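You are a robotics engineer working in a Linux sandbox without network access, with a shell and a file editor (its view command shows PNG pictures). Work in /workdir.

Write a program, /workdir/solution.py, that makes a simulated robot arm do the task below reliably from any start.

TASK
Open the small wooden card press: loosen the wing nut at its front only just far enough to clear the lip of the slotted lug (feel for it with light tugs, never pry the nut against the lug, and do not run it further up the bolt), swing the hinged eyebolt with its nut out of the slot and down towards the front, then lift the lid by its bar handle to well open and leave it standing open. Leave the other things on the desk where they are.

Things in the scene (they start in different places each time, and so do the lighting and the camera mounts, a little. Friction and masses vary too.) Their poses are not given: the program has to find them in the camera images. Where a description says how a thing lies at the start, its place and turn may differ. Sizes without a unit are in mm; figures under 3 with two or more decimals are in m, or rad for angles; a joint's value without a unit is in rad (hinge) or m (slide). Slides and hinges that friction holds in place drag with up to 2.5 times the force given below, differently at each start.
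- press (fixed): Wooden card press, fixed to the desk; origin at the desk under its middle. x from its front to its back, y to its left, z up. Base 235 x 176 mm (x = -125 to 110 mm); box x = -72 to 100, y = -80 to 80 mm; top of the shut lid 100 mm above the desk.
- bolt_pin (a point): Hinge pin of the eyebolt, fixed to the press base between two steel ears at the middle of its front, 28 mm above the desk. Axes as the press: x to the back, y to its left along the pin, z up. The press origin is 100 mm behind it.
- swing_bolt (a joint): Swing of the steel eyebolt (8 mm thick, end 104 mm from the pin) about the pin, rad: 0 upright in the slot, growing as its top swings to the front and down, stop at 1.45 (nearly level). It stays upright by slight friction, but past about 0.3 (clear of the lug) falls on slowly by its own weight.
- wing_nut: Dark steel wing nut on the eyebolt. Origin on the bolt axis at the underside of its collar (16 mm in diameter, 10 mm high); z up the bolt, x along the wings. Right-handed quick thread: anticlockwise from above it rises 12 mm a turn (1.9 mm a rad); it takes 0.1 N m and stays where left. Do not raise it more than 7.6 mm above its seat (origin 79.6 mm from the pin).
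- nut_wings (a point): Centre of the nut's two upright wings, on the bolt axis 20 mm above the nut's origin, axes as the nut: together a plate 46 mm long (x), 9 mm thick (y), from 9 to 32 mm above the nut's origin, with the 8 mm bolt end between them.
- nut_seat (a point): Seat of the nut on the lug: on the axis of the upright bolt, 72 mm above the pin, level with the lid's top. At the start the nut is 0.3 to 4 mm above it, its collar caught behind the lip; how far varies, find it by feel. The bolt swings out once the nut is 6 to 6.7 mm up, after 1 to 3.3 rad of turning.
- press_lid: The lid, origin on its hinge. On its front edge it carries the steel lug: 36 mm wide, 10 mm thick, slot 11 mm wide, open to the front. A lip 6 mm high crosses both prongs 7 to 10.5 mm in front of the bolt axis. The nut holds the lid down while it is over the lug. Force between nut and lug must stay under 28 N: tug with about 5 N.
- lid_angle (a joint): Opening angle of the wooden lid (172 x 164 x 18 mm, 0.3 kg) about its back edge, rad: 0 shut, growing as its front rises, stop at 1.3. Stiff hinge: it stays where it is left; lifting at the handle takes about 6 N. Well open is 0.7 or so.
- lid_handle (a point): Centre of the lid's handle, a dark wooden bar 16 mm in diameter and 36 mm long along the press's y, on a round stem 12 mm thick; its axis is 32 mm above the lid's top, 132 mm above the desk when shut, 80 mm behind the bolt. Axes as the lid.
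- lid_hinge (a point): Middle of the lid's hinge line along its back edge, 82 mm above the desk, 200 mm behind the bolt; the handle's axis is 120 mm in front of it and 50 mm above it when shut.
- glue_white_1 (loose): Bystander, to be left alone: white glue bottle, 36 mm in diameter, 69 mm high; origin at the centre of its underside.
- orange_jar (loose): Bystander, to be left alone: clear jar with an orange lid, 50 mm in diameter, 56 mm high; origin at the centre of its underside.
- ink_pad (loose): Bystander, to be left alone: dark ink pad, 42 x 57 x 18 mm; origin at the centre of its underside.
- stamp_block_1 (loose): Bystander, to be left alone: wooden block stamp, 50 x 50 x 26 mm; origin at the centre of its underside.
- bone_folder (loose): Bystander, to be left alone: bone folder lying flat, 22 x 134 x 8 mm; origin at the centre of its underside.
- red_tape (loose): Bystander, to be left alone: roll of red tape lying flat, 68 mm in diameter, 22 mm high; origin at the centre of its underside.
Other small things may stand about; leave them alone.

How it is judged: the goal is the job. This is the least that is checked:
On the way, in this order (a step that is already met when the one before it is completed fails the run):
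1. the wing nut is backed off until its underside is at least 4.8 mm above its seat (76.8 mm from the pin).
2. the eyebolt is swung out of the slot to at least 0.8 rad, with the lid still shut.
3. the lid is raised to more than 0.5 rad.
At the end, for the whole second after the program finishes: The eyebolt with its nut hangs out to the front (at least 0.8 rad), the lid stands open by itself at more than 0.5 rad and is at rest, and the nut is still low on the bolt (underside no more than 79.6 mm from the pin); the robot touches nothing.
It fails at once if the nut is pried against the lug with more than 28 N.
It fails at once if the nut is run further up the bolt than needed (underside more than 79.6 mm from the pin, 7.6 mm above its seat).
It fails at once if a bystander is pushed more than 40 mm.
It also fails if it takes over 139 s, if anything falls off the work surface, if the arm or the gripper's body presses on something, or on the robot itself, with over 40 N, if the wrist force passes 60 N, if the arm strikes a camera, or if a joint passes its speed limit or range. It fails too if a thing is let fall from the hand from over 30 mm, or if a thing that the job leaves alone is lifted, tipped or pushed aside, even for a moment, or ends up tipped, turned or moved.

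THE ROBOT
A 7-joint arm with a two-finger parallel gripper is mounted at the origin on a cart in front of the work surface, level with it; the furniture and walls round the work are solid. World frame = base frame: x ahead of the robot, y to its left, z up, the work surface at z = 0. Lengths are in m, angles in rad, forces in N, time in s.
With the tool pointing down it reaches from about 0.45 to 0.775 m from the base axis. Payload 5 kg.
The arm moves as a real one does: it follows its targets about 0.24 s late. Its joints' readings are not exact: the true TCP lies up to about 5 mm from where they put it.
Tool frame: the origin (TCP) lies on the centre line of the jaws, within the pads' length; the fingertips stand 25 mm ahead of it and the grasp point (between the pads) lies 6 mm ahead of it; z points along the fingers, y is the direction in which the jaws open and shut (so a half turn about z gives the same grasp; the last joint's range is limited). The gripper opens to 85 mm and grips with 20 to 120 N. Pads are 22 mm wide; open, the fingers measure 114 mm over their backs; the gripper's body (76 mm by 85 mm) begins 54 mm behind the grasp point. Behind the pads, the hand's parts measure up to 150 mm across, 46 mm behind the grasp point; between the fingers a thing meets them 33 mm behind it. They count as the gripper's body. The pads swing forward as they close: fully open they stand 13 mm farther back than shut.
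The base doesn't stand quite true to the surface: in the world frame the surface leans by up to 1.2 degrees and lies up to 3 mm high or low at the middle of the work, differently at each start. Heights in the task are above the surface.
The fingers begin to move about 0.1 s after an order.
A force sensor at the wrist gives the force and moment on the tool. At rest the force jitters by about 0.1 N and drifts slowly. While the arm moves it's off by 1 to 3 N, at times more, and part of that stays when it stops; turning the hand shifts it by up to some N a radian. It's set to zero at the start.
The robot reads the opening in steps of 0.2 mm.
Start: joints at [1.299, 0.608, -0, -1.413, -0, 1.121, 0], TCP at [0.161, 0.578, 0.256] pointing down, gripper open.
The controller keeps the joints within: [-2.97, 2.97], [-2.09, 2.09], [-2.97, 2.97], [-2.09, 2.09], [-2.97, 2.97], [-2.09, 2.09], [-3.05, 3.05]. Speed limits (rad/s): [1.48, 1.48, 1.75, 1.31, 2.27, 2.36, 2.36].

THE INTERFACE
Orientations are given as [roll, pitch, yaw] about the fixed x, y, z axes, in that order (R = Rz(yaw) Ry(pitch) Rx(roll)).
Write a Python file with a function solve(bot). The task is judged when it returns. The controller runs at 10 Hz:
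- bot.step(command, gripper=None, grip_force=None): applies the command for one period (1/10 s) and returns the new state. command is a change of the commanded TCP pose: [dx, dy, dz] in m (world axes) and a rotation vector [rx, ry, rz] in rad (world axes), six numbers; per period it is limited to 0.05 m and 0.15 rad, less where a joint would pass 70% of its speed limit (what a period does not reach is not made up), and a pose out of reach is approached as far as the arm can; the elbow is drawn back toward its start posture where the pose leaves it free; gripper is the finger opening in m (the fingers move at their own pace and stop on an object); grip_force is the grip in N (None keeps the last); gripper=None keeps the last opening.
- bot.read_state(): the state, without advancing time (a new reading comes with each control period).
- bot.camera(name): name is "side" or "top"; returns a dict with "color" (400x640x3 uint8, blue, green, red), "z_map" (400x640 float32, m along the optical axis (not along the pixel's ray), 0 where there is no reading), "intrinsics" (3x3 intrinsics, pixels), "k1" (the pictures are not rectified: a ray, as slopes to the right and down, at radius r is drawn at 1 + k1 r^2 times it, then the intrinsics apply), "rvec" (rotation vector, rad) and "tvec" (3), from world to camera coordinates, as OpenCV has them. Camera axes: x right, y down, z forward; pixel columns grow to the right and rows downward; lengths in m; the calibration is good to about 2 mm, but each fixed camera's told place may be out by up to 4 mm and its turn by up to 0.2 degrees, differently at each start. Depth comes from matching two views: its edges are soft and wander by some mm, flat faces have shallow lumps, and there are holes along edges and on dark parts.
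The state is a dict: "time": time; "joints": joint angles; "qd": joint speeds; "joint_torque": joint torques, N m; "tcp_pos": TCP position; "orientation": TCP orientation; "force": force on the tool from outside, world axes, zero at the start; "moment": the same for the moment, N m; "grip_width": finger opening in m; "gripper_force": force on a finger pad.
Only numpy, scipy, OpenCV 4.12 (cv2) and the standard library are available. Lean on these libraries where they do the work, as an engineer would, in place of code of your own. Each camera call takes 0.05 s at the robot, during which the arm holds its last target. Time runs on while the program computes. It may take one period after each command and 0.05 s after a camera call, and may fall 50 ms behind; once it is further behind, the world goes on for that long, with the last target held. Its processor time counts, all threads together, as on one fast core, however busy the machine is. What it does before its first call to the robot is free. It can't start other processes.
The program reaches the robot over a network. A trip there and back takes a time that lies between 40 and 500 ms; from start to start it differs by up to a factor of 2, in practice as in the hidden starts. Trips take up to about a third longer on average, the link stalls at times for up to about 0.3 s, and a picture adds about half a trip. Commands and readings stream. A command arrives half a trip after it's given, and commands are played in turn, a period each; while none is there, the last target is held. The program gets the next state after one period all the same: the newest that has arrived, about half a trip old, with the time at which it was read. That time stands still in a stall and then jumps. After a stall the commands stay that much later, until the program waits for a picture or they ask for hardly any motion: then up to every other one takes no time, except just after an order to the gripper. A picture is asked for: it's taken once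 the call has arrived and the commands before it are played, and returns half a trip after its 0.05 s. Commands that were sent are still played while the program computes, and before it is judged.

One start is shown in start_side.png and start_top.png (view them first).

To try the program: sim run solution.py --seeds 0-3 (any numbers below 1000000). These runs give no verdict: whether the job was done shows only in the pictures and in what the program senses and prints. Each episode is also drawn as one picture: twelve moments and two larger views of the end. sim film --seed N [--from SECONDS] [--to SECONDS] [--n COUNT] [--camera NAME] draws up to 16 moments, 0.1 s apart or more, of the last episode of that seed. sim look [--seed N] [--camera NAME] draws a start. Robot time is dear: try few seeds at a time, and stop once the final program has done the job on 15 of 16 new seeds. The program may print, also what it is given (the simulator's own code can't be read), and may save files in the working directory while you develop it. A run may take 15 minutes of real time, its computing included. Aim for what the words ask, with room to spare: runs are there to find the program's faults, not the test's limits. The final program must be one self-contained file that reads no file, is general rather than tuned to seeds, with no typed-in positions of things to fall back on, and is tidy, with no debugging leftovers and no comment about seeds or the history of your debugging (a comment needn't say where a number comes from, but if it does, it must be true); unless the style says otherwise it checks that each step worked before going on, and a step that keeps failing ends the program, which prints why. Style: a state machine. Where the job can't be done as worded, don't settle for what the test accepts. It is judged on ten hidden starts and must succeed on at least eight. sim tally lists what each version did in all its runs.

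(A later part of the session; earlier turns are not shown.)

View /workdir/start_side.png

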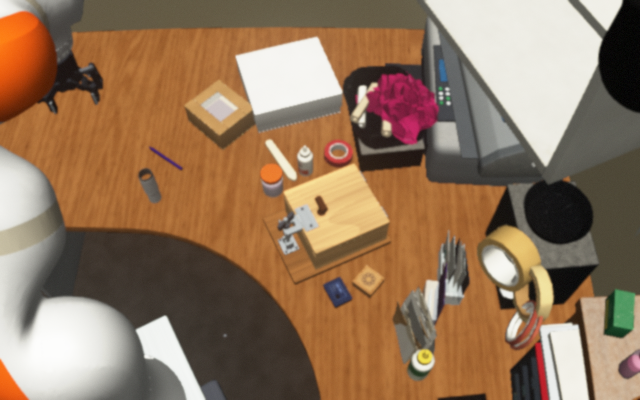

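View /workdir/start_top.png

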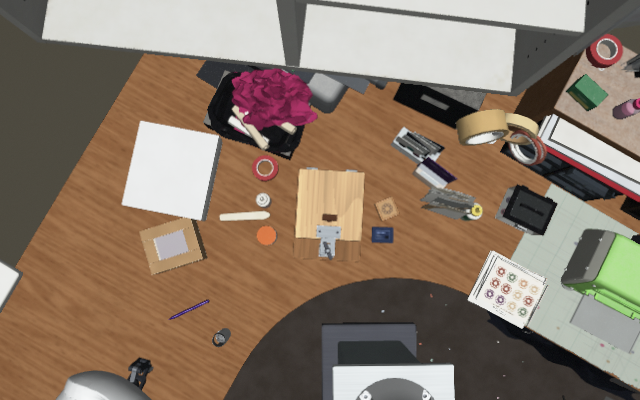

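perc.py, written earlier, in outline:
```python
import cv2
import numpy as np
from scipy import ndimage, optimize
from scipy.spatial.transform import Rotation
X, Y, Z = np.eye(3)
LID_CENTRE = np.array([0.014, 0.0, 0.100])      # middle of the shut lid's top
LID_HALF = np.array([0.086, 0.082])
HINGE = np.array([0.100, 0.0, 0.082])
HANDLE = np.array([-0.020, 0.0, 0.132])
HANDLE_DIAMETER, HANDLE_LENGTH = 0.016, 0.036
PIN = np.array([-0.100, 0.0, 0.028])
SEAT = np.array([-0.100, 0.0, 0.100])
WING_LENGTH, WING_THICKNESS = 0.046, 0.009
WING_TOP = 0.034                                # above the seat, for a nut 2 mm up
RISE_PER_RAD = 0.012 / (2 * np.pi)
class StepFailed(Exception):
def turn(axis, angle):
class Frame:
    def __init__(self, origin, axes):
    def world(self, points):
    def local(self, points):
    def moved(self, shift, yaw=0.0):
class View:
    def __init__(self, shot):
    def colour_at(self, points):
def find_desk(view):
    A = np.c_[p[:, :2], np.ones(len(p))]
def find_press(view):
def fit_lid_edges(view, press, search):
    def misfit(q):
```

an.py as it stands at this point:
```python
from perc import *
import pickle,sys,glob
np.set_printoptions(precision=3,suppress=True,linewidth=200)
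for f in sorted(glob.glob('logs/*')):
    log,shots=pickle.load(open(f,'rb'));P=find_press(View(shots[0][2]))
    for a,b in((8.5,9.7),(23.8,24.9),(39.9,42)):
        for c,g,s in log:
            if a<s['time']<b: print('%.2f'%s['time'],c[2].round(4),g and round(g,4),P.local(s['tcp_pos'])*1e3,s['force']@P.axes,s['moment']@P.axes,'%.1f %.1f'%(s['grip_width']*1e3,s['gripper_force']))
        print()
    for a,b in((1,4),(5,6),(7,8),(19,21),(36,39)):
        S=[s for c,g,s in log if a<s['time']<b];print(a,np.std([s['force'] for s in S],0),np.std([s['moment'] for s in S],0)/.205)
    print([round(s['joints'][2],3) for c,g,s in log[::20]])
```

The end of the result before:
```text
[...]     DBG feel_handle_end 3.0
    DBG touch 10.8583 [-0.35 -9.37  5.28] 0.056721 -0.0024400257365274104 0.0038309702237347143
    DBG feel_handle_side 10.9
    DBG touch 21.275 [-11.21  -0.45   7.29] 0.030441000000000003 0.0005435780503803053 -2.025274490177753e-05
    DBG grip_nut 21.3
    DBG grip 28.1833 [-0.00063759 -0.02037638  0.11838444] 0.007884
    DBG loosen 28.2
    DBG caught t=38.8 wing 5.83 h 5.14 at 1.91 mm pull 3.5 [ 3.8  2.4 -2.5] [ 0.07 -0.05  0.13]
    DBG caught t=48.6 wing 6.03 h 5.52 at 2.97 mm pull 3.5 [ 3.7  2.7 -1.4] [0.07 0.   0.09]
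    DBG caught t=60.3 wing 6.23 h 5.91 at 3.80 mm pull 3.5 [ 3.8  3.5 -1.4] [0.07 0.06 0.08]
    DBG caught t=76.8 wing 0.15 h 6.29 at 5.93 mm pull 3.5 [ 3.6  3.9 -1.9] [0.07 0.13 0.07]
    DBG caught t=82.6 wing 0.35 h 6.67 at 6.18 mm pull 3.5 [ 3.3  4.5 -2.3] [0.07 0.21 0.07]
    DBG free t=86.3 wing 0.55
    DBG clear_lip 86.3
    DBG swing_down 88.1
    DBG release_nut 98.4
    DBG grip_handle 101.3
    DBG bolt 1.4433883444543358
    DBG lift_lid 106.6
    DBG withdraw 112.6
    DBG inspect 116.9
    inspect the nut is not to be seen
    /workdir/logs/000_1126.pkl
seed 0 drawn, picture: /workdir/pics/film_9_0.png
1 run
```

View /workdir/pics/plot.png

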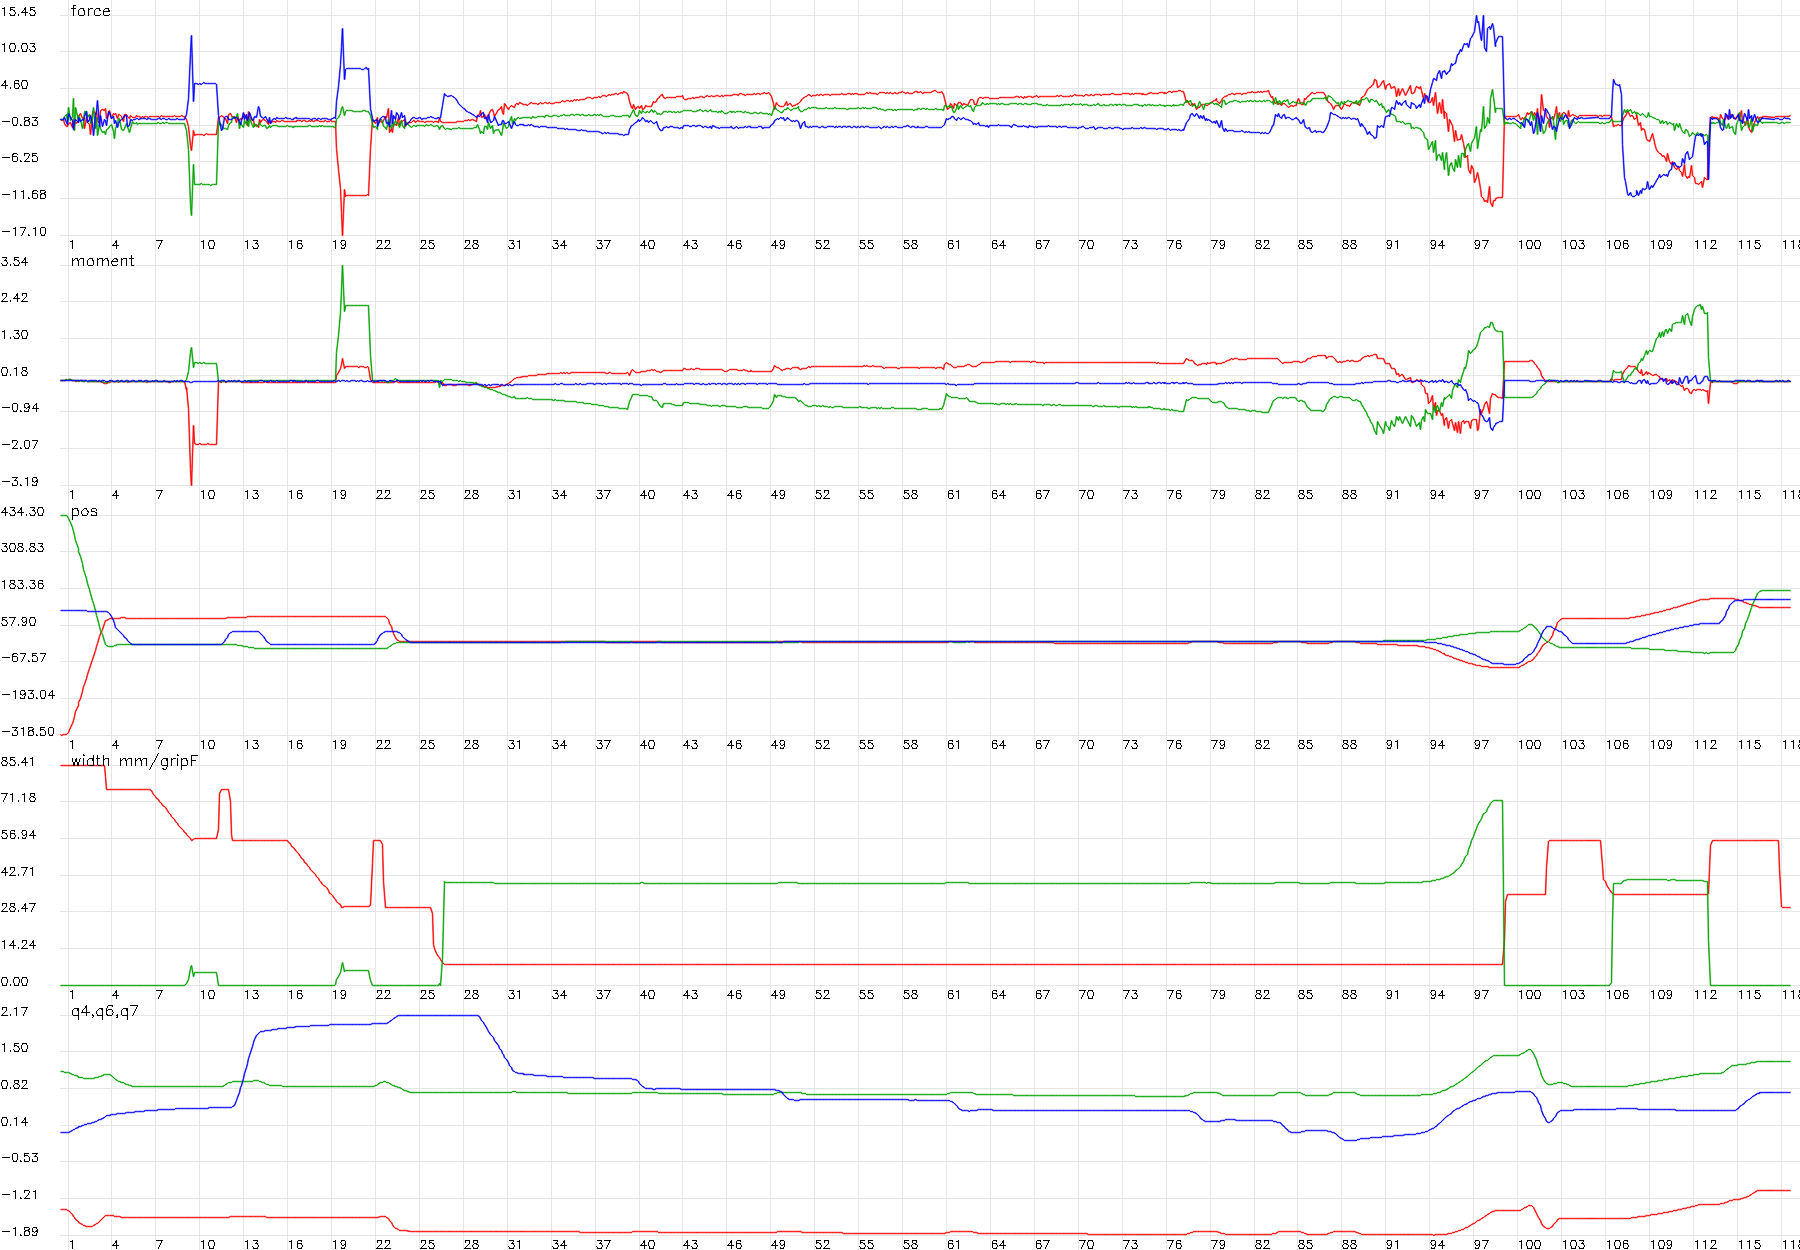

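```bash
cd /workdir; cat > an.py <<'E'
from perc import *
import pickle,sys,glob
np.set_printoptions(precision=2,suppress=True,linewidth=200)
log,shots=pickle.load(open(sys.argv[1],'rb'));P=find_press(View(shots[0][2]))
a,b,n=map(float,sys.argv[2:5])
cmd=np.cumsum([l[0][:3] for l in log],0)
i0=min(range(len(log)),key=lambda i:abs(log[i][2]['time']-7));cmd+=log[i0][2]['tcp_pos']-cmd[i0]
for i,(c,g,s) in enumerate(log):
    if a<s['time']<b and i%n==0:
        R=P.axes.T@Rotation.from_euler('xyz',s['orientation']).as_matrix()
        print('%.1f'%s['time'],'cmd',P.local(cmd[i])*1e3,'tcp',P.local(s['tcp_pos'])*1e3,'tz',R[:2,2]*100,'yaw %.2f'%np.arctan2(R[1,0],R[0,0]),'F',s['force']@P.axes,'M',s['moment']@P.axes,'%.1f %.1f'%(s['grip_width']*1e3,s['gripper_force']))
E
python an.py logs/000* 25 52 4; python an.py logs/000* 74 101 4; sim film --seed 0 --from 88 --to 102 --n 12
```

View /workdir/pics/film_9_0.png

```text
25.3 cmd [-100.27   -2.43  145.98] tcp [-100.26   -2.49  145.98] tz [0.   0.01] yaw -1.65 F [-0.11 -0.96  0.21] M [-0.04 -0.01 -0.01] 30.0 0.0
25.7 cmd [-100.27   -2.43  145.98] tcp [-100.28   -2.48  145.94] tz [0.09 0.  ] yaw -1.65 F [-0.13 -1.01  0.25] M [-0.04 -0.   -0.01] 30.0 0.0
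26.0 cmd [-100.27   -2.43  145.98] tcp [-100.3    -2.47  145.94] tz [0.61 0.01] yaw -1.65 F [-0.1  -1.03  0.2 ] M [-0.05 -0.01 -0.01] 14.0 0.0
26.4 cmd [-100.27   -2.43  145.98] tcp [-100.3    -2.43  145.95] tz [0.69 0.01] yaw -1.65 F [-0.03 -1.04  0.25] M [-0.05  0.   -0.01] 10.1 0.0
26.9 cmd [-100.27   -2.43  146.  ] tcp [-100.16   -2.43  146.06] tz [0.72 0.02] yaw -1.65 F [-0.14 -1.43  3.59] M [-0.13 -0.   -0.12] 7.9 40.0
27.3 cmd [-100.27   -2.44  146.04] tcp [-100.21   -2.46  146.04] tz [0.71 0.02] yaw -1.65 F [-0.08 -1.41  3.41] M [-0.13 -0.01 -0.12] 7.9 40.0
27.7 cmd [-100.27   -2.44  146.07] tcp [-100.19   -2.45  146.09] tz [0.72 0.02] yaw -1.65 F [-0.04 -1.26  2.29] M [-0.11 -0.03 -0.12] 7.9 39.9
28.1 cmd [-100.27   -2.45  146.09] tcp [-100.23   -2.49  146.07] tz [0.71 0.01] yaw -1.65 F [ 0.11 -1.33  1.61] M [-0.11 -0.05 -0.11] 7.9 39.8
28.4 cmd [-100.27   -2.45  146.3 ] tcp [-100.2    -2.5   146.11] tz [0.71 0.01] yaw -1.65 F [ 0.1  -1.28  1.06] M [-0.12 -0.09 -0.12] 7.9 39.8
28.9 cmd [-100.27   -2.45  146.69] tcp [-100.19   -2.5   146.14] tz [0.72 0.02] yaw -1.64 F [ 0.04 -1.28  0.36] M [-0.07 -0.09 -0.11] 7.9 39.7
29.3 cmd [-100.26   -2.46  147.07] tcp [-100.2    -2.49  146.33] tz [0.71 0.02] yaw -1.54 F [ 0.73 -1.7   0.82] M [-0.1  -0.2  -0.12] 7.9 39.7
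29.7 cmd [-100.26   -2.46  147.46] tcp [-100.21   -2.52  146.69] tz [0.71 0.01] yaw -1.34 F [ 0.93 -1.31 -0.4 ] M [-0.13 -0.26 -0.13] 7.9 39.6
30.0 cmd [-100.24   -2.46  147.83] tcp [-100.17   -2.51  147.05] tz [0.71 0.01] yaw -1.16 F [ 1.5  -1.79 -0.21] M [-0.13 -0.34 -0.13] 7.9 39.6
30.5 cmd [-100.23   -2.47  148.21] tcp [-100.15   -2.52  147.46] tz [0.71 0.01] yaw -0.95 F [ 1.89 -1.41 -0.73] M [-0.08 -0.39 -0.13] 7.9 39.6
30.8 cmd [-100.21   -2.47  148.4 ] tcp [-100.13   -2.48  147.81] tz [0.72 0.02] yaw -0.76 F [ 2.43 -0.12 -0.58] M [-0.03 -0.45 -0.13] 7.9 39.6
31.3 cmd [-100.21   -2.47  148.4 ] tcp [-100.08   -2.47  148.21] tz [0.72 0.02] yaw -0.55 F [ 1.86  0.92 -1.29] M [ 0.09 -0.5  -0.13] 7.9 39.5
31.6 cmd [-100.21   -2.47  148.4 ] tcp [-100.03   -2.37  148.41] tz [0.74 0.04] yaw -0.46 F [ 2.19  0.7  -0.88] M [ 0.23 -0.51 -0.11] 7.9 39.5
32.1 cmd [-100.8    -2.47  148.39] tcp [-100.02   -2.42  148.42] tz [0.74 0.03] yaw -0.45 F [ 2.15  0.77 -0.79] M [ 0.27 -0.5  -0.11] 7.9 39.5
32.5 cmd [-100.8    -2.47  148.39] tcp [-100.06   -2.41  148.42] tz [0.73 0.03] yaw -0.45 F [ 2.04  0.81 -0.82] M [ 0.28 -0.48 -0.11] 7.9 39.5
32.9 cmd [-100.89   -2.47  148.39] tcp [-100.59   -2.4   148.38] tz [1.17 0.03] yaw -0.45 F [ 2.26  0.78 -1.09] M [ 0.3  -0.5  -0.11] 7.9 39.5
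33.3 cmd [-101.08   -2.47  148.39] tcp [-100.62   -2.38  148.42] tz [1.23 0.04] yaw -0.45 F [ 2.26  1.02 -1.1 ] M [ 0.32 -0.5  -0.1 ] 7.9 39.5
33.6 cmd [-101.16   -2.47  148.39] tcp [-100.77   -2.38  148.41] tz [1.31 0.04] yaw -0.45 F [ 2.26  1.1  -1.1 ] M [ 0.33 -0.5  -0.1 ] 7.9 39.5
34.0 cmd [-101.29   -2.47  148.38] tcp [-100.89   -2.38  148.42] tz [1.44 0.04] yaw -0.45 F [ 2.16  0.97 -1.17] M [ 0.36 -0.51 -0.09] 7.9 39.5
34.4 cmd [-101.4    -2.47  148.38] tcp [-100.97   -2.34  148.43] tz [1.53 0.04] yaw -0.45 F [ 2.33  1.09 -1.36] M [ 0.36 -0.52 -0.1 ] 7.9 39.5
34.9 cmd [-101.48   -2.47  148.38] tcp [-101.11   -2.37  148.42] tz [1.64 0.04] yaw -0.45 F [ 2.39  1.32 -1.36] M [ 0.38 -0.54 -0.1 ] 7.9 39.5
35.3 cmd [-101.59   -2.47  148.38] tcp [-101.2    -2.35  148.43] tz [1.73 0.04] yaw -0.45 F [ 2.45  1.23 -1.47] M [ 0.38 -0.56 -0.1 ] 7.9 39.5
35.7 cmd [-101.7    -2.47  148.38] tcp [-101.29   -2.35  148.43] tz [1.82 0.05] yaw -0.45 F [ 2.61  1.36 -1.51] M [ 0.41 -0.57 -0.08] 7.9 39.4
36.1 cmd [-101.8    -2.47  148.37] tcp [-101.4    -2.35  148.39] tz [1.89 0.04] yaw -0.45 F [ 2.68  1.37 -1.52] M [ 0.42 -0.59 -0.09] 7.9 39.4
36.5 cmd [-101.87   -2.47  148.37] tcp [-101.48   -2.34  148.42] tz [1.99 0.05] yaw -0.45 F [ 2.97  1.4  -1.75] M [ 0.42 -0.62 -0.08] 7.9 39.4
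36.9 cmd [-101.94   -2.47  148.37] tcp [-101.54   -2.35  148.42] tz [2.07 0.05] yaw -0.45 F [ 2.91  1.35 -1.72] M [ 0.42 -0.65 -0.08] 7.9 39.4
37.3 cmd [-102.03   -2.47  148.37] tcp [-101.63   -2.35  148.43] tz [2.13 0.05] yaw -0.45 F [ 3.15  1.43 -1.76] M [ 0.42 -0.67 -0.08] 7.9 39.4
37.7 cmd [-102.06   -2.47  148.37] tcp [-101.68   -2.33  148.41] tz [2.19 0.05] yaw -0.45 F [ 3.3   1.27 -1.98] M [ 0.42 -0.7  -0.09] 7.9 39.4
38.0 cmd [-102.12   -2.47  148.37] tcp [-101.78   -2.33  148.42] tz [2.26 0.05] yaw -0.45 F [ 3.33  1.42 -2.07] M [ 0.43 -0.73 -0.08] 7.9 39.4
38.5 cmd [-102.14   -2.47  148.37] tcp [-101.82   -2.3   148.41] tz [2.3  0.05] yaw -0.45 F [ 3.61  1.38 -2.02] M [ 0.42 -0.75 -0.08] 7.9 39.4
38.9 cmd [-101.95   -2.47  148.37] tcp [-101.88   -2.35  148.41] tz [2.36 0.05] yaw -0.45 F [ 3.66  1.45 -2.23] M [ 0.43 -0.78 -0.08] 7.9 39.4
39.3 cmd [-100.21   -2.47  148.41] tcp [-101.93   -2.32  148.41] tz [2.36 0.05] yaw -0.45 F [ 3.17  1.39 -2.18] M [ 0.39 -0.67 -0.09] 7.9 39.4
39.6 cmd [-100.22   -2.44  148.67] tcp [-100.61   -2.36  148.4 ] tz [1.15 0.03] yaw -0.45 F [ 1.78  1.88 -0.8 ] M [ 0.41 -0.33 -0.11] 7.9 39.5
40.1 cmd [-100.22   -2.43  148.75] tcp [-100.12   -2.34  148.58] tz [0.74 0.03] yaw -0.36 F [ 1.27  1.62 -0.27] M [ 0.35 -0.36 -0.12] 7.9 39.6
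40.5 cmd [-100.22   -2.43  148.75] tcp [-100.07   -2.3   148.78] tz [0.74 0.04] yaw -0.26 F [ 1.72  1.46 -0.32] M [ 0.39 -0.38 -0.1 ] 7.9 39.6
40.9 cmd [-102.21   -2.43  148.72] tcp [-100.09   -2.3   148.77] tz [0.73 0.04] yaw -0.25 F [ 1.53  1.82 -0.32] M [ 0.44 -0.38 -0.1 ] 7.9 39.6
41.3 cmd [-102.21   -2.43  148.72] tcp [-101.08   -2.31  148.78] tz [1.64 0.04] yaw -0.25 F [ 2.78  1.5  -0.73] M [ 0.44 -0.56 -0.09] 7.9 39.5
41.7 cmd [-102.22   -2.43  148.72] tcp [-101.91   -2.29  148.76] tz [2.37 0.04] yaw -0.25 F [ 2.87  1.85 -1.22] M [ 0.48 -0.61 -0.09] 7.9 39.5
42.0 cmd [-102.39   -2.43  148.71] tcp [-101.99   -2.26  148.76] tz [2.4  0.05] yaw -0.25 F [ 2.87  1.92 -1.16] M [ 0.47 -0.6  -0.1 ] 7.9 39.5
42.5 cmd [-102.43   -2.43  148.71] tcp [-102.09   -2.29  148.78] tz [2.52 0.05] yaw -0.25 F [ 2.96  1.83 -1.25] M [ 0.48 -0.64 -0.1 ] 7.9 39.4
42.9 cmd [-102.51   -2.43  148.71] tcp [-102.18   -2.29  148.74] tz [2.57 0.05] yaw -0.25 F [ 3.07  1.89 -1.23] M [ 0.48 -0.65 -0.09] 7.9 39.4
43.3 cmd [-102.66   -2.43  148.7 ] tcp [-102.24   -2.25  148.8 ] tz [2.64 0.05] yaw -0.25 F [ 2.61  1.97 -0.94] M [ 0.51 -0.57 -0.08] 7.9 39.5
43.7 cmd [-102.76   -2.43  148.7 ] tcp [-102.37   -2.27  148.77] tz [2.73 0.05] yaw -0.25 F [ 2.85  1.95 -0.85] M [ 0.51 -0.59 -0.09] 7.9 39.5
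44.1 cmd [-102.82   -2.43  148.7 ] tcp [-102.45   -2.27  148.76] tz [2.79 0.05] yaw -0.25 F [ 2.83  2.01 -0.91] M [ 0.52 -0.6  -0.09] 7.9 39.5
44.5 cmd [-102.95   -2.43  148.7 ] tcp [-102.55   -2.22  148.78] tz [2.89 0.05] yaw -0.25 F [ 2.88  2.12 -1.1 ] M [ 0.52 -0.63 -0.1 ] 7.9 39.5
44.9 cmd [-103.02   -2.43  148.69] tcp [-102.61   -2.25  148.76] tz [2.96 0.05] yaw -0.25 F [ 2.98  2.17 -1.1 ] M [ 0.53 -0.65 -0.09] 7.9 39.5
45.3 cmd [-103.13   -2.43  148.69] tcp [-102.68   -2.28  148.77] tz [3.04 0.05] yaw -0.25 F [ 3.12  1.97 -1.18] M [ 0.52 -0.65 -0.09] 7.9 39.5
45.6 cmd [-103.13   -2.43  148.69] tcp [-102.74   -2.26  148.77] tz [3.09 0.05] yaw -0.25 F [ 3.09  2.06 -1.25] M [ 0.53 -0.66 -0.09] 7.9 39.5
46.1 cmd [-103.19   -2.43  148.69] tcp [-102.86   -2.26  148.76] tz [3.18 0.05] yaw -0.25 F [ 3.19  1.81 -1.22] M [ 0.5  -0.67 -0.08] 7.9 39.5
46.5 cmd [-103.25   -2.43  148.69] tcp [-102.86   -2.26  148.78] tz [3.21 0.05] yaw -0.25 F [ 3.24  1.97 -1.36] M [ 0.52 -0.69 -0.09] 7.9 39.5
46.9 cmd [-103.28   -2.43  148.69] tcp [-102.91   -2.27  148.76] tz [3.27 0.05] yaw -0.25 F [ 3.43  1.99 -1.24] M [ 0.51 -0.72 -0.09] 7.9 39.5
47.3 cmd [-103.35   -2.43  148.68] tcp [-102.97   -2.32  148.74] tz [3.29 0.05] yaw -0.25 F [ 3.24  1.93 -1.06] M [ 0.5 -0.7 -0.1] 7.9 39.5
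47.6 cmd [-103.35   -2.43  148.68] tcp [-103.03   -2.25  148.76] tz [3.33 0.06] yaw -0.25 F [ 3.39  1.71 -1.19] M [ 0.49 -0.71 -0.08] 7.9 39.5
48.1 cmd [-103.43   -2.43  148.68] tcp [-103.07   -2.24  148.78] tz [3.37 0.06] yaw -0.25 F [ 3.47  1.77 -1.27] M [ 0.48 -0.72 -0.09] 7.9 39.5
48.5 cmd [-103.45   -2.43  148.68] tcp [-103.1    -2.28  148.75] tz [3.4  0.05] yaw -0.25 F [ 3.54  1.73 -1.35] M [ 0.48 -0.75 -0.08] 7.9 39.5
48.9 cmd [-100.62   -2.43  148.74] tcp [-103.15   -2.31  148.75] tz [3.44 0.05] yaw -0.25 F [ 3.73  1.74 -1.19] M [ 0.49 -0.76 -0.08] 7.9 39.5
49.3 cmd [-100.22   -2.4   148.89] tcp [-102.44   -2.26  148.74] tz [2.68 0.04] yaw -0.25 F [ 1.02  2.25 -0.24] M [ 0.54 -0.29 -0.09] 7.9 39.6
49.7 cmd [-100.22   -2.37  149.11] tcp [-100.2    -2.29  148.82] tz [0.9  0.04] yaw -0.23 F [1.65 1.44 0.33] M [ 0.43 -0.36 -0.11] 7.9 39.6
50.1 cmd [-100.22   -2.37  149.11] tcp [-100.04   -2.29  149.08] tz [0.75 0.03] yaw -0.10 F [ 2.29  2.09 -0.09] M [ 0.49 -0.4  -0.11] 7.9 39.6
50.5 cmd [-101.55   -2.37  149.1 ] tcp [-100.06   -2.19  149.16] tz [0.75 0.04] yaw -0.05 F [ 1.5   1.95 -0.31] M [ 0.51 -0.39 -0.1 ] 7.9 39.6
50.9 cmd [-103.46   -2.37  149.05] tcp [-100.2    -2.19  149.19] tz [0.94 0.05] yaw -0.05 F [ 1.8   2.38 -0.29] M [ 0.55 -0.51 -0.11] 7.9 39.6
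51.3 cmd [-103.46   -2.37  149.05] tcp [-102.56   -2.19  149.11] tz [2.87 0.04] yaw -0.05 F [ 2.83  2.26 -0.33] M [ 0.54 -0.6  -0.09] 7.9 39.5
51.7 cmd [-103.49   -2.37  149.05] tcp [-103.18   -2.17  149.12] tz [3.43 0.06] yaw -0.05 F [ 3.02  2.44 -1.1 ] M [ 0.6  -0.65 -0.08] 7.9 39.5
74.1 cmd [-106.63   -2.3   149.28] tcp [-106.26   -2.08  149.39] tz [6.   0.06] yaw 0.15 F [ 3.15  2.98 -1.37] M [ 0.74 -0.65 -0.07] 7.9 39.4
74.4 cmd [-106.69   -2.3   149.27] tcp [-106.32   -2.05  149.37] tz [6.03 0.06] yaw 0.15 F [ 3.19  2.82 -1.33] M [ 0.74 -0.65 -0.06] 7.9 39.4
74.8 cmd [-106.71   -2.3   149.27] tcp [-106.35   -2.06  149.38] tz [6.06 0.06] yaw 0.15 F [ 3.18  2.99 -1.29] M [ 0.73 -0.64 -0.06] 7.9 39.4
75.3 cmd [-106.77   -2.29  149.27] tcp [-106.41   -2.05  149.36] tz [6.06 0.06] yaw 0.15 F [ 3.24  2.99 -1.37] M [ 0.74 -0.68 -0.06] 7.9 39.4
75.7 cmd [-106.77   -2.29  149.27] tcp [-106.46   -2.03  149.35] tz [6.05 0.05] yaw 0.15 F [ 3.31  3.01 -1.41] M [ 0.72 -0.71 -0.06] 7.9 39.4
76.0 cmd [-106.82   -2.29  149.26] tcp [-106.48   -2.04  149.36] tz [6.04 0.04] yaw 0.15 F [ 3.23  2.87 -1.49] M [ 0.73 -0.72 -0.06] 7.9 39.4
76.5 cmd [-106.85   -2.29  149.26] tcp [-106.49   -2.03  149.38] tz [6.03 0.04] yaw 0.15 F [ 3.52  3.08 -1.56] M [ 0.73 -0.74 -0.06] 7.9 39.4
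76.9 cmd [-106.53   -2.3   149.28] tcp [-106.54   -2.04  149.35] tz [6.02 0.03] yaw 0.15 F [ 3.6   2.98 -1.51] M [ 0.74 -0.77 -0.06] 7.9 39.4
77.2 cmd [-100.64   -2.3   149.49] tcp [-106.54   -2.06  149.37] tz [6.02 0.03] yaw 0.15 F [ 3.53  3.06 -1.58] M [ 0.73 -0.77 -0.06] 7.9 39.4
77.7 cmd [-100.22   -2.26  149.64] tcp [-102.8    -2.08  149.51] tz [3.05 0.03] yaw 0.15 F [1.29 3.22 0.66] M [ 0.73 -0.37 -0.09] 7.9 39.7
78.1 cmd [-100.22   -2.22  149.87] tcp [-100.19   -2.04  149.64] tz [0.88 0.05] yaw 0.18 F [1.03 2.14 0.83] M [ 0.6  -0.39 -0.11] 7.9 39.7
78.5 cmd [-100.22   -2.22  149.87] tcp [-100.06   -2.07  149.83] tz [0.75 0.04] yaw 0.31 F [1.66 2.4  0.16] M [ 0.63 -0.39 -0.11] 7.9 39.6
78.8 cmd [-101.76   -2.22  149.85] tcp [-100.06   -1.99  149.95] tz [0.75 0.05] yaw 0.35 F [ 1.49  2.81 -0.11] M [ 0.67 -0.39 -0.1 ] 7.9 39.6
79.3 cmd [-106.36   -2.22  149.67] tcp [-100.2    -2.02  149.94] tz [0.93 0.05] yaw 0.35 F [ 2.17  2.81 -0.32] M [ 0.7  -0.51 -0.09] 7.9 39.6
79.6 cmd [-106.89   -2.2   149.64] tcp [-102.15   -2.05  149.83] tz [2.52 0.03] yaw 0.35 F [ 1.83  2.63 -1.14] M [ 0.68 -0.49 -0.09] 7.9 39.5
80.1 cmd [-106.89   -2.2   149.64] tcp [-106.12   -1.96  149.72] tz [ 5.67 -0.01] yaw 0.35 F [ 2.85  2.92 -1.42] M [ 0.77 -0.63 -0.05] 7.9 39.4
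80.5 cmd [-106.95   -2.19  149.64] tcp [-106.62   -1.92  149.73] tz [ 6.02 -0.02] yaw 0.35 F [ 3.05  3.45 -1.68] M [ 0.86 -0.66 -0.05] 7.9 39.4
80.9 cmd [-106.99   -2.19  149.64] tcp [-106.61   -1.9   149.75] tz [ 6.04 -0.03] yaw 0.35 F [ 3.06  3.51 -1.73] M [ 0.86 -0.67 -0.05] 7.9 39.4
81.3 cmd [-107.02   -2.19  149.63] tcp [-106.71   -1.93  149.72] tz [ 6.02 -0.06] yaw 0.35 F [ 3.02  3.5  -1.87] M [ 0.84 -0.69 -0.05] 7.9 39.4
81.7 cmd [-107.06   -2.19  149.63] tcp [-106.74   -1.91  149.71] tz [ 6.02 -0.07] yaw 0.35 F [ 3.2   3.47 -1.84] M [ 0.88 -0.72 -0.05] 7.9 39.4
82.0 cmd [-107.08   -2.18  149.63] tcp [-106.75   -1.91  149.75] tz [ 6.02 -0.09] yaw 0.35 F [ 3.14  3.61 -1.97] M [ 0.88 -0.73 -0.05] 7.9 39.4
82.5 cmd [-107.1    -2.18  149.63] tcp [-106.77   -1.91  149.73] tz [ 6.01 -0.1 ] yaw 0.35 F [ 3.36  3.61 -2.04] M [ 0.88 -0.76 -0.06] 7.9 39.4
82.9 cmd [-103.71   -2.22  149.8 ] tcp [-106.79   -1.87  149.74] tz [ 6.01 -0.11] yaw 0.35 F [ 3.37  3.71 -2.06] M [ 0.9  -0.78 -0.05] 7.9 39.4
83.3 cmd [-100.22   -2.2   149.89] tcp [-105.91   -1.94  149.76] tz [ 5.44 -0.01] yaw 0.35 F [ 2.62  3.42 -0.87] M [ 0.82 -0.49 -0.06] 7.9 39.5
83.7 cmd [-100.23   -2.15  150.17] tcp [-100.95   -1.98  149.93] tz [1.56 0.04] yaw 0.35 F [1.59 3.02 0.8 ] M [ 0.77 -0.34 -0.09] 7.9 39.7
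84.1 cmd [-100.23   -2.13  150.25] tcp [-100.08   -1.97  150.1 ] tz [0.79 0.04] yaw 0.44 F [1.55 3.31 0.76] M [ 0.66 -0.37 -0.12] 7.9 39.7
84.5 cmd [-100.23   -2.13  150.25] tcp [-100.06   -1.9   150.29] tz [0.76 0.05] yaw 0.54 F [1.36 2.67 0.24] M [ 0.66 -0.37 -0.1 ] 7.9 39.6
84.9 cmd [-105.04   -2.13  150.12] tcp [-100.05   -1.91  150.33] tz [0.75 0.05] yaw 0.55 F [1.46 2.91 0.3 ] M [ 0.7  -0.38 -0.1 ] 7.9 39.6
85.3 cmd [-107.15   -2.08  150.  ] tcp [-102.08   -1.96  150.23] tz [2.48 0.03] yaw 0.55 F [ 1.54  2.9  -0.61] M [ 0.7  -0.46 -0.09] 7.9 39.6
85.7 cmd [-107.15   -2.08  150.  ] tcp [-106.23   -1.85  150.11] tz [ 5.7  -0.07] yaw 0.55 F [ 2.7   3.38 -1.3 ] M [ 0.84 -0.62 -0.05] 7.9 39.5
86.1 cmd [-107.16   -2.08  150.  ] tcp [-106.83   -1.77  150.09] tz [ 6.08 -0.18] yaw 0.55 F [ 2.99  3.89 -1.82] M [ 0.94 -0.71 -0.04] 7.9 39.4
86.5 cmd [-106.82   -2.12  150.02] tcp [-106.88   -1.79  150.07] tz [ 6.09 -0.19] yaw 0.55 F [ 3.16  3.93 -1.84] M [ 0.96 -0.71 -0.04] 7.9 39.4
86.9 cmd [-100.67   -2.13  150.24] tcp [-106.87   -1.75  150.1 ] tz [ 6.1  -0.18] yaw 0.55 F [ 2.68  3.97 -1.56] M [ 0.95 -0.65 -0.04] 7.9 39.4
87.2 cmd [-100.23   -2.09  150.43] tcp [-103.68   -1.9   150.2 ] tz [3.71 0.  ] yaw 0.55 F [1.49 3.83 1.03] M [ 0.84 -0.35 -0.07] 7.9 39.7
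87.7 cmd [-100.23   -2.06  150.53] tcp [-100.28   -1.92  150.34] tz [0.93 0.04] yaw 0.58 F [1.45 2.78 0.55] M [ 0.69 -0.36 -0.12] 7.9 39.7
88.1 cmd [-100.23   -2.06  150.53] tcp [-100.07   -1.87  150.58] tz [0.76 0.04] yaw 0.69 F [1.49 2.64 0.33] M [ 0.69 -0.35 -0.1 ] 7.9 39.7
88.5 cmd [-103.47   -2.06  150.46] tcp [-100.04   -1.82  150.61] tz [0.76 0.05] yaw 0.70 F [1.35 3.2  0.22] M [ 0.72 -0.35 -0.09] 7.9 39.6
88.8 cmd [-106.99   -2.02  150.29] tcp [-100.82   -1.89  150.55] tz [1.4  0.04] yaw 0.70 F [1.82 2.83 0.09] M [ 0.71 -0.44 -0.1 ] 7.9 39.6
89.2 cmd [-108.07   -1.85  150.21] tcp [-105.41   -1.84  150.43] tz [5.13 0.03] yaw 0.70 F [ 1.83  3.08 -1.  ] M [ 0.76 -0.47 -0.06] 7.9 39.5
89.7 cmd [-109.15   -1.68  150.11] tcp [-107.13   -1.64  150.39] tz [ 6.21 -0.41] yaw 0.70 F [ 3.25  4.1  -1.8 ] M [ 0.96 -0.77 -0.05] 7.9 39.4
90.1 cmd [-110.22   -1.5   149.99] tcp [-108.22   -1.43  150.29] tz [ 6.48 -1.08] yaw 0.70 F [ 4.31  4.09 -2.35] M [ 1.09 -1.11 -0.02] 7.9 39.3
90.5 cmd [-111.29   -1.32  149.84] tcp [-109.27   -1.31  150.18] tz [ 6.68 -1.74] yaw 0.70 F [ 4.02  3.51 -0.85] M [ 0.96 -1.05 -0.01] 7.9 39.5
90.9 cmd [-112.37   -1.15  149.7 ] tcp [-110.18   -1.06  150.13] tz [ 6.94 -2.38] yaw 0.70 F [ 5.12  3.25 -1.15] M [ 1.07 -1.41  0.01] 7.9 39.5
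91.3 cmd [-113.44   -0.99  149.56] tcp [-111.27   -0.93  149.98] tz [ 7.12 -3.05] yaw 0.70 F [4.94 2.42 0.46] M [ 0.89 -1.35  0.01] 7.9 39.6
91.7 cmd [-114.52   -0.83  149.43] tcp [-112.39   -0.83  149.85] tz [ 7.32 -3.74] yaw 0.70 F [4.18 1.5  2.27] M [ 0.62 -1.16  0.01] 7.9 39.8
92.1 cmd [-115.59   -0.69  149.3 ] tcp [-113.5    -0.71  149.71] tz [ 7.53 -4.42] yaw 0.70 F [4.28 0.67 2.12] M [ 0.47 -1.17 -0.  ] 7.9 39.9
92.4 cmd [-117.09   -0.5   149.08] tcp [-114.46   -0.62  149.57] tz [ 7.68 -4.99] yaw 0.70 F [3.84 0.31 2.22] M [ 0.33 -1.1  -0.01] 7.9 39.9
92.8 cmd [-119.63   -0.2   148.65] tcp [-115.44   -0.57  149.42] tz [ 7.85 -5.61] yaw 0.70 F [ 3.95 -0.2   2.31] M [ 0.21 -1.07 -0.02] 7.9 39.9
93.3 cmd [-123.89    0.29  147.77] tcp [-116.97   -0.37  149.21] tz [ 8.16 -6.59] yaw 0.70 F [ 4.68 -0.17  2.29] M [ 0.27 -1.25 -0.  ] 7.9 39.9
93.7 cmd [-130.98    1.12  145.86] tcp [-119.63   -0.09  148.74] tz [ 8.63 -8.27] yaw 0.69 F [ 4.28 -1.44  2.42] M [ 0.1  -1.25  0.02] 7.9 40.0
94.0 cmd [-140.88    2.3   142.21] tcp [-123.93    0.31  147.81] tz [  9.33 -10.97] yaw 0.69 F [ 3.38 -3.15  4.41] M [-0.38 -1.14 -0.01] 7.9 40.3
94.4 cmd [-150.43    3.49  137.49] tcp [-131.02    1.04  145.82] tz [ 10.34 -15.5 ] yaw 0.68 F [ 3.69 -5.25  5.8 ] M [-0.83 -1.02 -0.03] 7.9 40.8
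94.9 cmd [-159.32    4.66  131.78] tcp [-141.99    2.21  141.63] tz [ 11.46 -22.86] yaw 0.65 F [ 4.   -3.91  7.19] M [-0.78 -1.    0.03] 7.9 41.5
95.3 cmd [-167.41    5.81  125.14] tcp [-151.48    3.29  136.79] tz [ 11.7  -29.67] yaw 0.61 F [ 0.24 -8.41  7.2 ] M [-1.32 -0.78 -0.06] 7.9 42.3
95.7 cmd [-174.58    6.89  117.62] tcp [-160.32    4.39  130.99] tz [ 10.9  -36.47] yaw 0.56 F [-1.34 -8.19  8.39] M [-1.43 -0.49 -0.12] 7.9 43.7
96.1 cmd [-180.74    7.86  109.33] tcp [-168.22    5.42  124.44] tz [  8.88 -43.  ] yaw 0.51 F [-1.13 -7.56 10.45] M [-1.56 -0.45 -0.12] 7.9 46.2
96.5 cmd [-185.81    8.67  100.33] tcp [-175.24    6.39  117.08] tz [  5.42 -49.22] yaw 0.44 F [-4.46 -5.61 11.11] M [-1.31  0.06 -0.29] 7.9 50.0
96.9 cmd [-189.78    9.24   90.74] tcp [-181.43    7.33  108.6 ] tz [  0.16 -55.05] yaw 0.35 F [-5.76 -4.97 12.2 ] M [-1.37  0.54 -0.57] 7.9 56.2
97.3 cmd [-192.68    9.5    80.67] tcp [-186.59    8.18   99.58] tz [ -6.61 -59.75] yaw 0.25 F [-6.62 -5.89 14.4 ] M [-1.74  0.73 -0.68] 7.9 61.7
97.7 cmd [-194.17    9.46   72.88] tcp [-190.61    8.78   89.97] tz [-14.77 -63.01] yaw 0.15 F [-11.86  -0.86  15.31] M [-1.2   1.3  -1.14] 7.9 66.5
98.1 cmd [-194.17    9.46   72.88] tcp [-193.48    9.12   80.08] tz [-23.65 -64.46] yaw 0.03 F [-9.59 -2.8  13.67] M [-1.36  1.33 -1.13] 7.9 69.8
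98.5 cmd [-194.17    9.46   72.88] tcp [-194.78    9.17   73.65] tz [-29.44 -64.45] yaw -0.04 F [-11.93  -1.77  10.77] M [-0.76  1.39 -1.34] 7.9 71.4
98.9 cmd [-194.17    9.46   72.88] tcp [-194.83    9.23   73.3 ] tz [-29.79 -64.43] yaw -0.05 F [-11.63  -1.08  12.24] M [-0.85  1.33 -1.27] 7.9 71.5
99.3 cmd [-194.17    9.46   72.88] tcp [-194.17    9.43   72.85] tz [-29.65 -64.33] yaw -0.05 F [ 0.59 -0.51  0.05] M [ 0.68 -0.35  0.01] 35.0 0.0
99.7 cmd [-187.82   23.25   88.  ] tcp [-194.17    9.43   72.86] tz [-29.65 -64.32] yaw -0.05 F [ 0.46 -0.37  0.09] M [ 0.7  -0.35  0.01] 35.0 0.0
100.1 cmd [-179.87   40.48  106.91] tcp [-193.46   10.85   74.49] tz [-29.66 -64.33] yaw -0.05 F [ 0.92 -0.8  -0.26] M [ 0.69 -0.34  0.01] 35.0 0.0
100.5 cmd [-161.59   31.83  129.69] tcp [-186.71   25.46   90.38] tz [-29.65 -64.33] yaw -0.05 F [-0.03  0.27 -1.14] M [ 0.69 -0.35  0.01] 35.0 0.0
100.9 cmd [-126.08   12.26  172.71] tcp [-179.63   39.41  106.57] tz [-29.41 -63.99] yaw -0.04 F [ 0.86  0.85 -0.87] M [ 0.73 -0.35 -0.01] 35.0 0.0
picture: /workdir/pics/part_0_0.png
```

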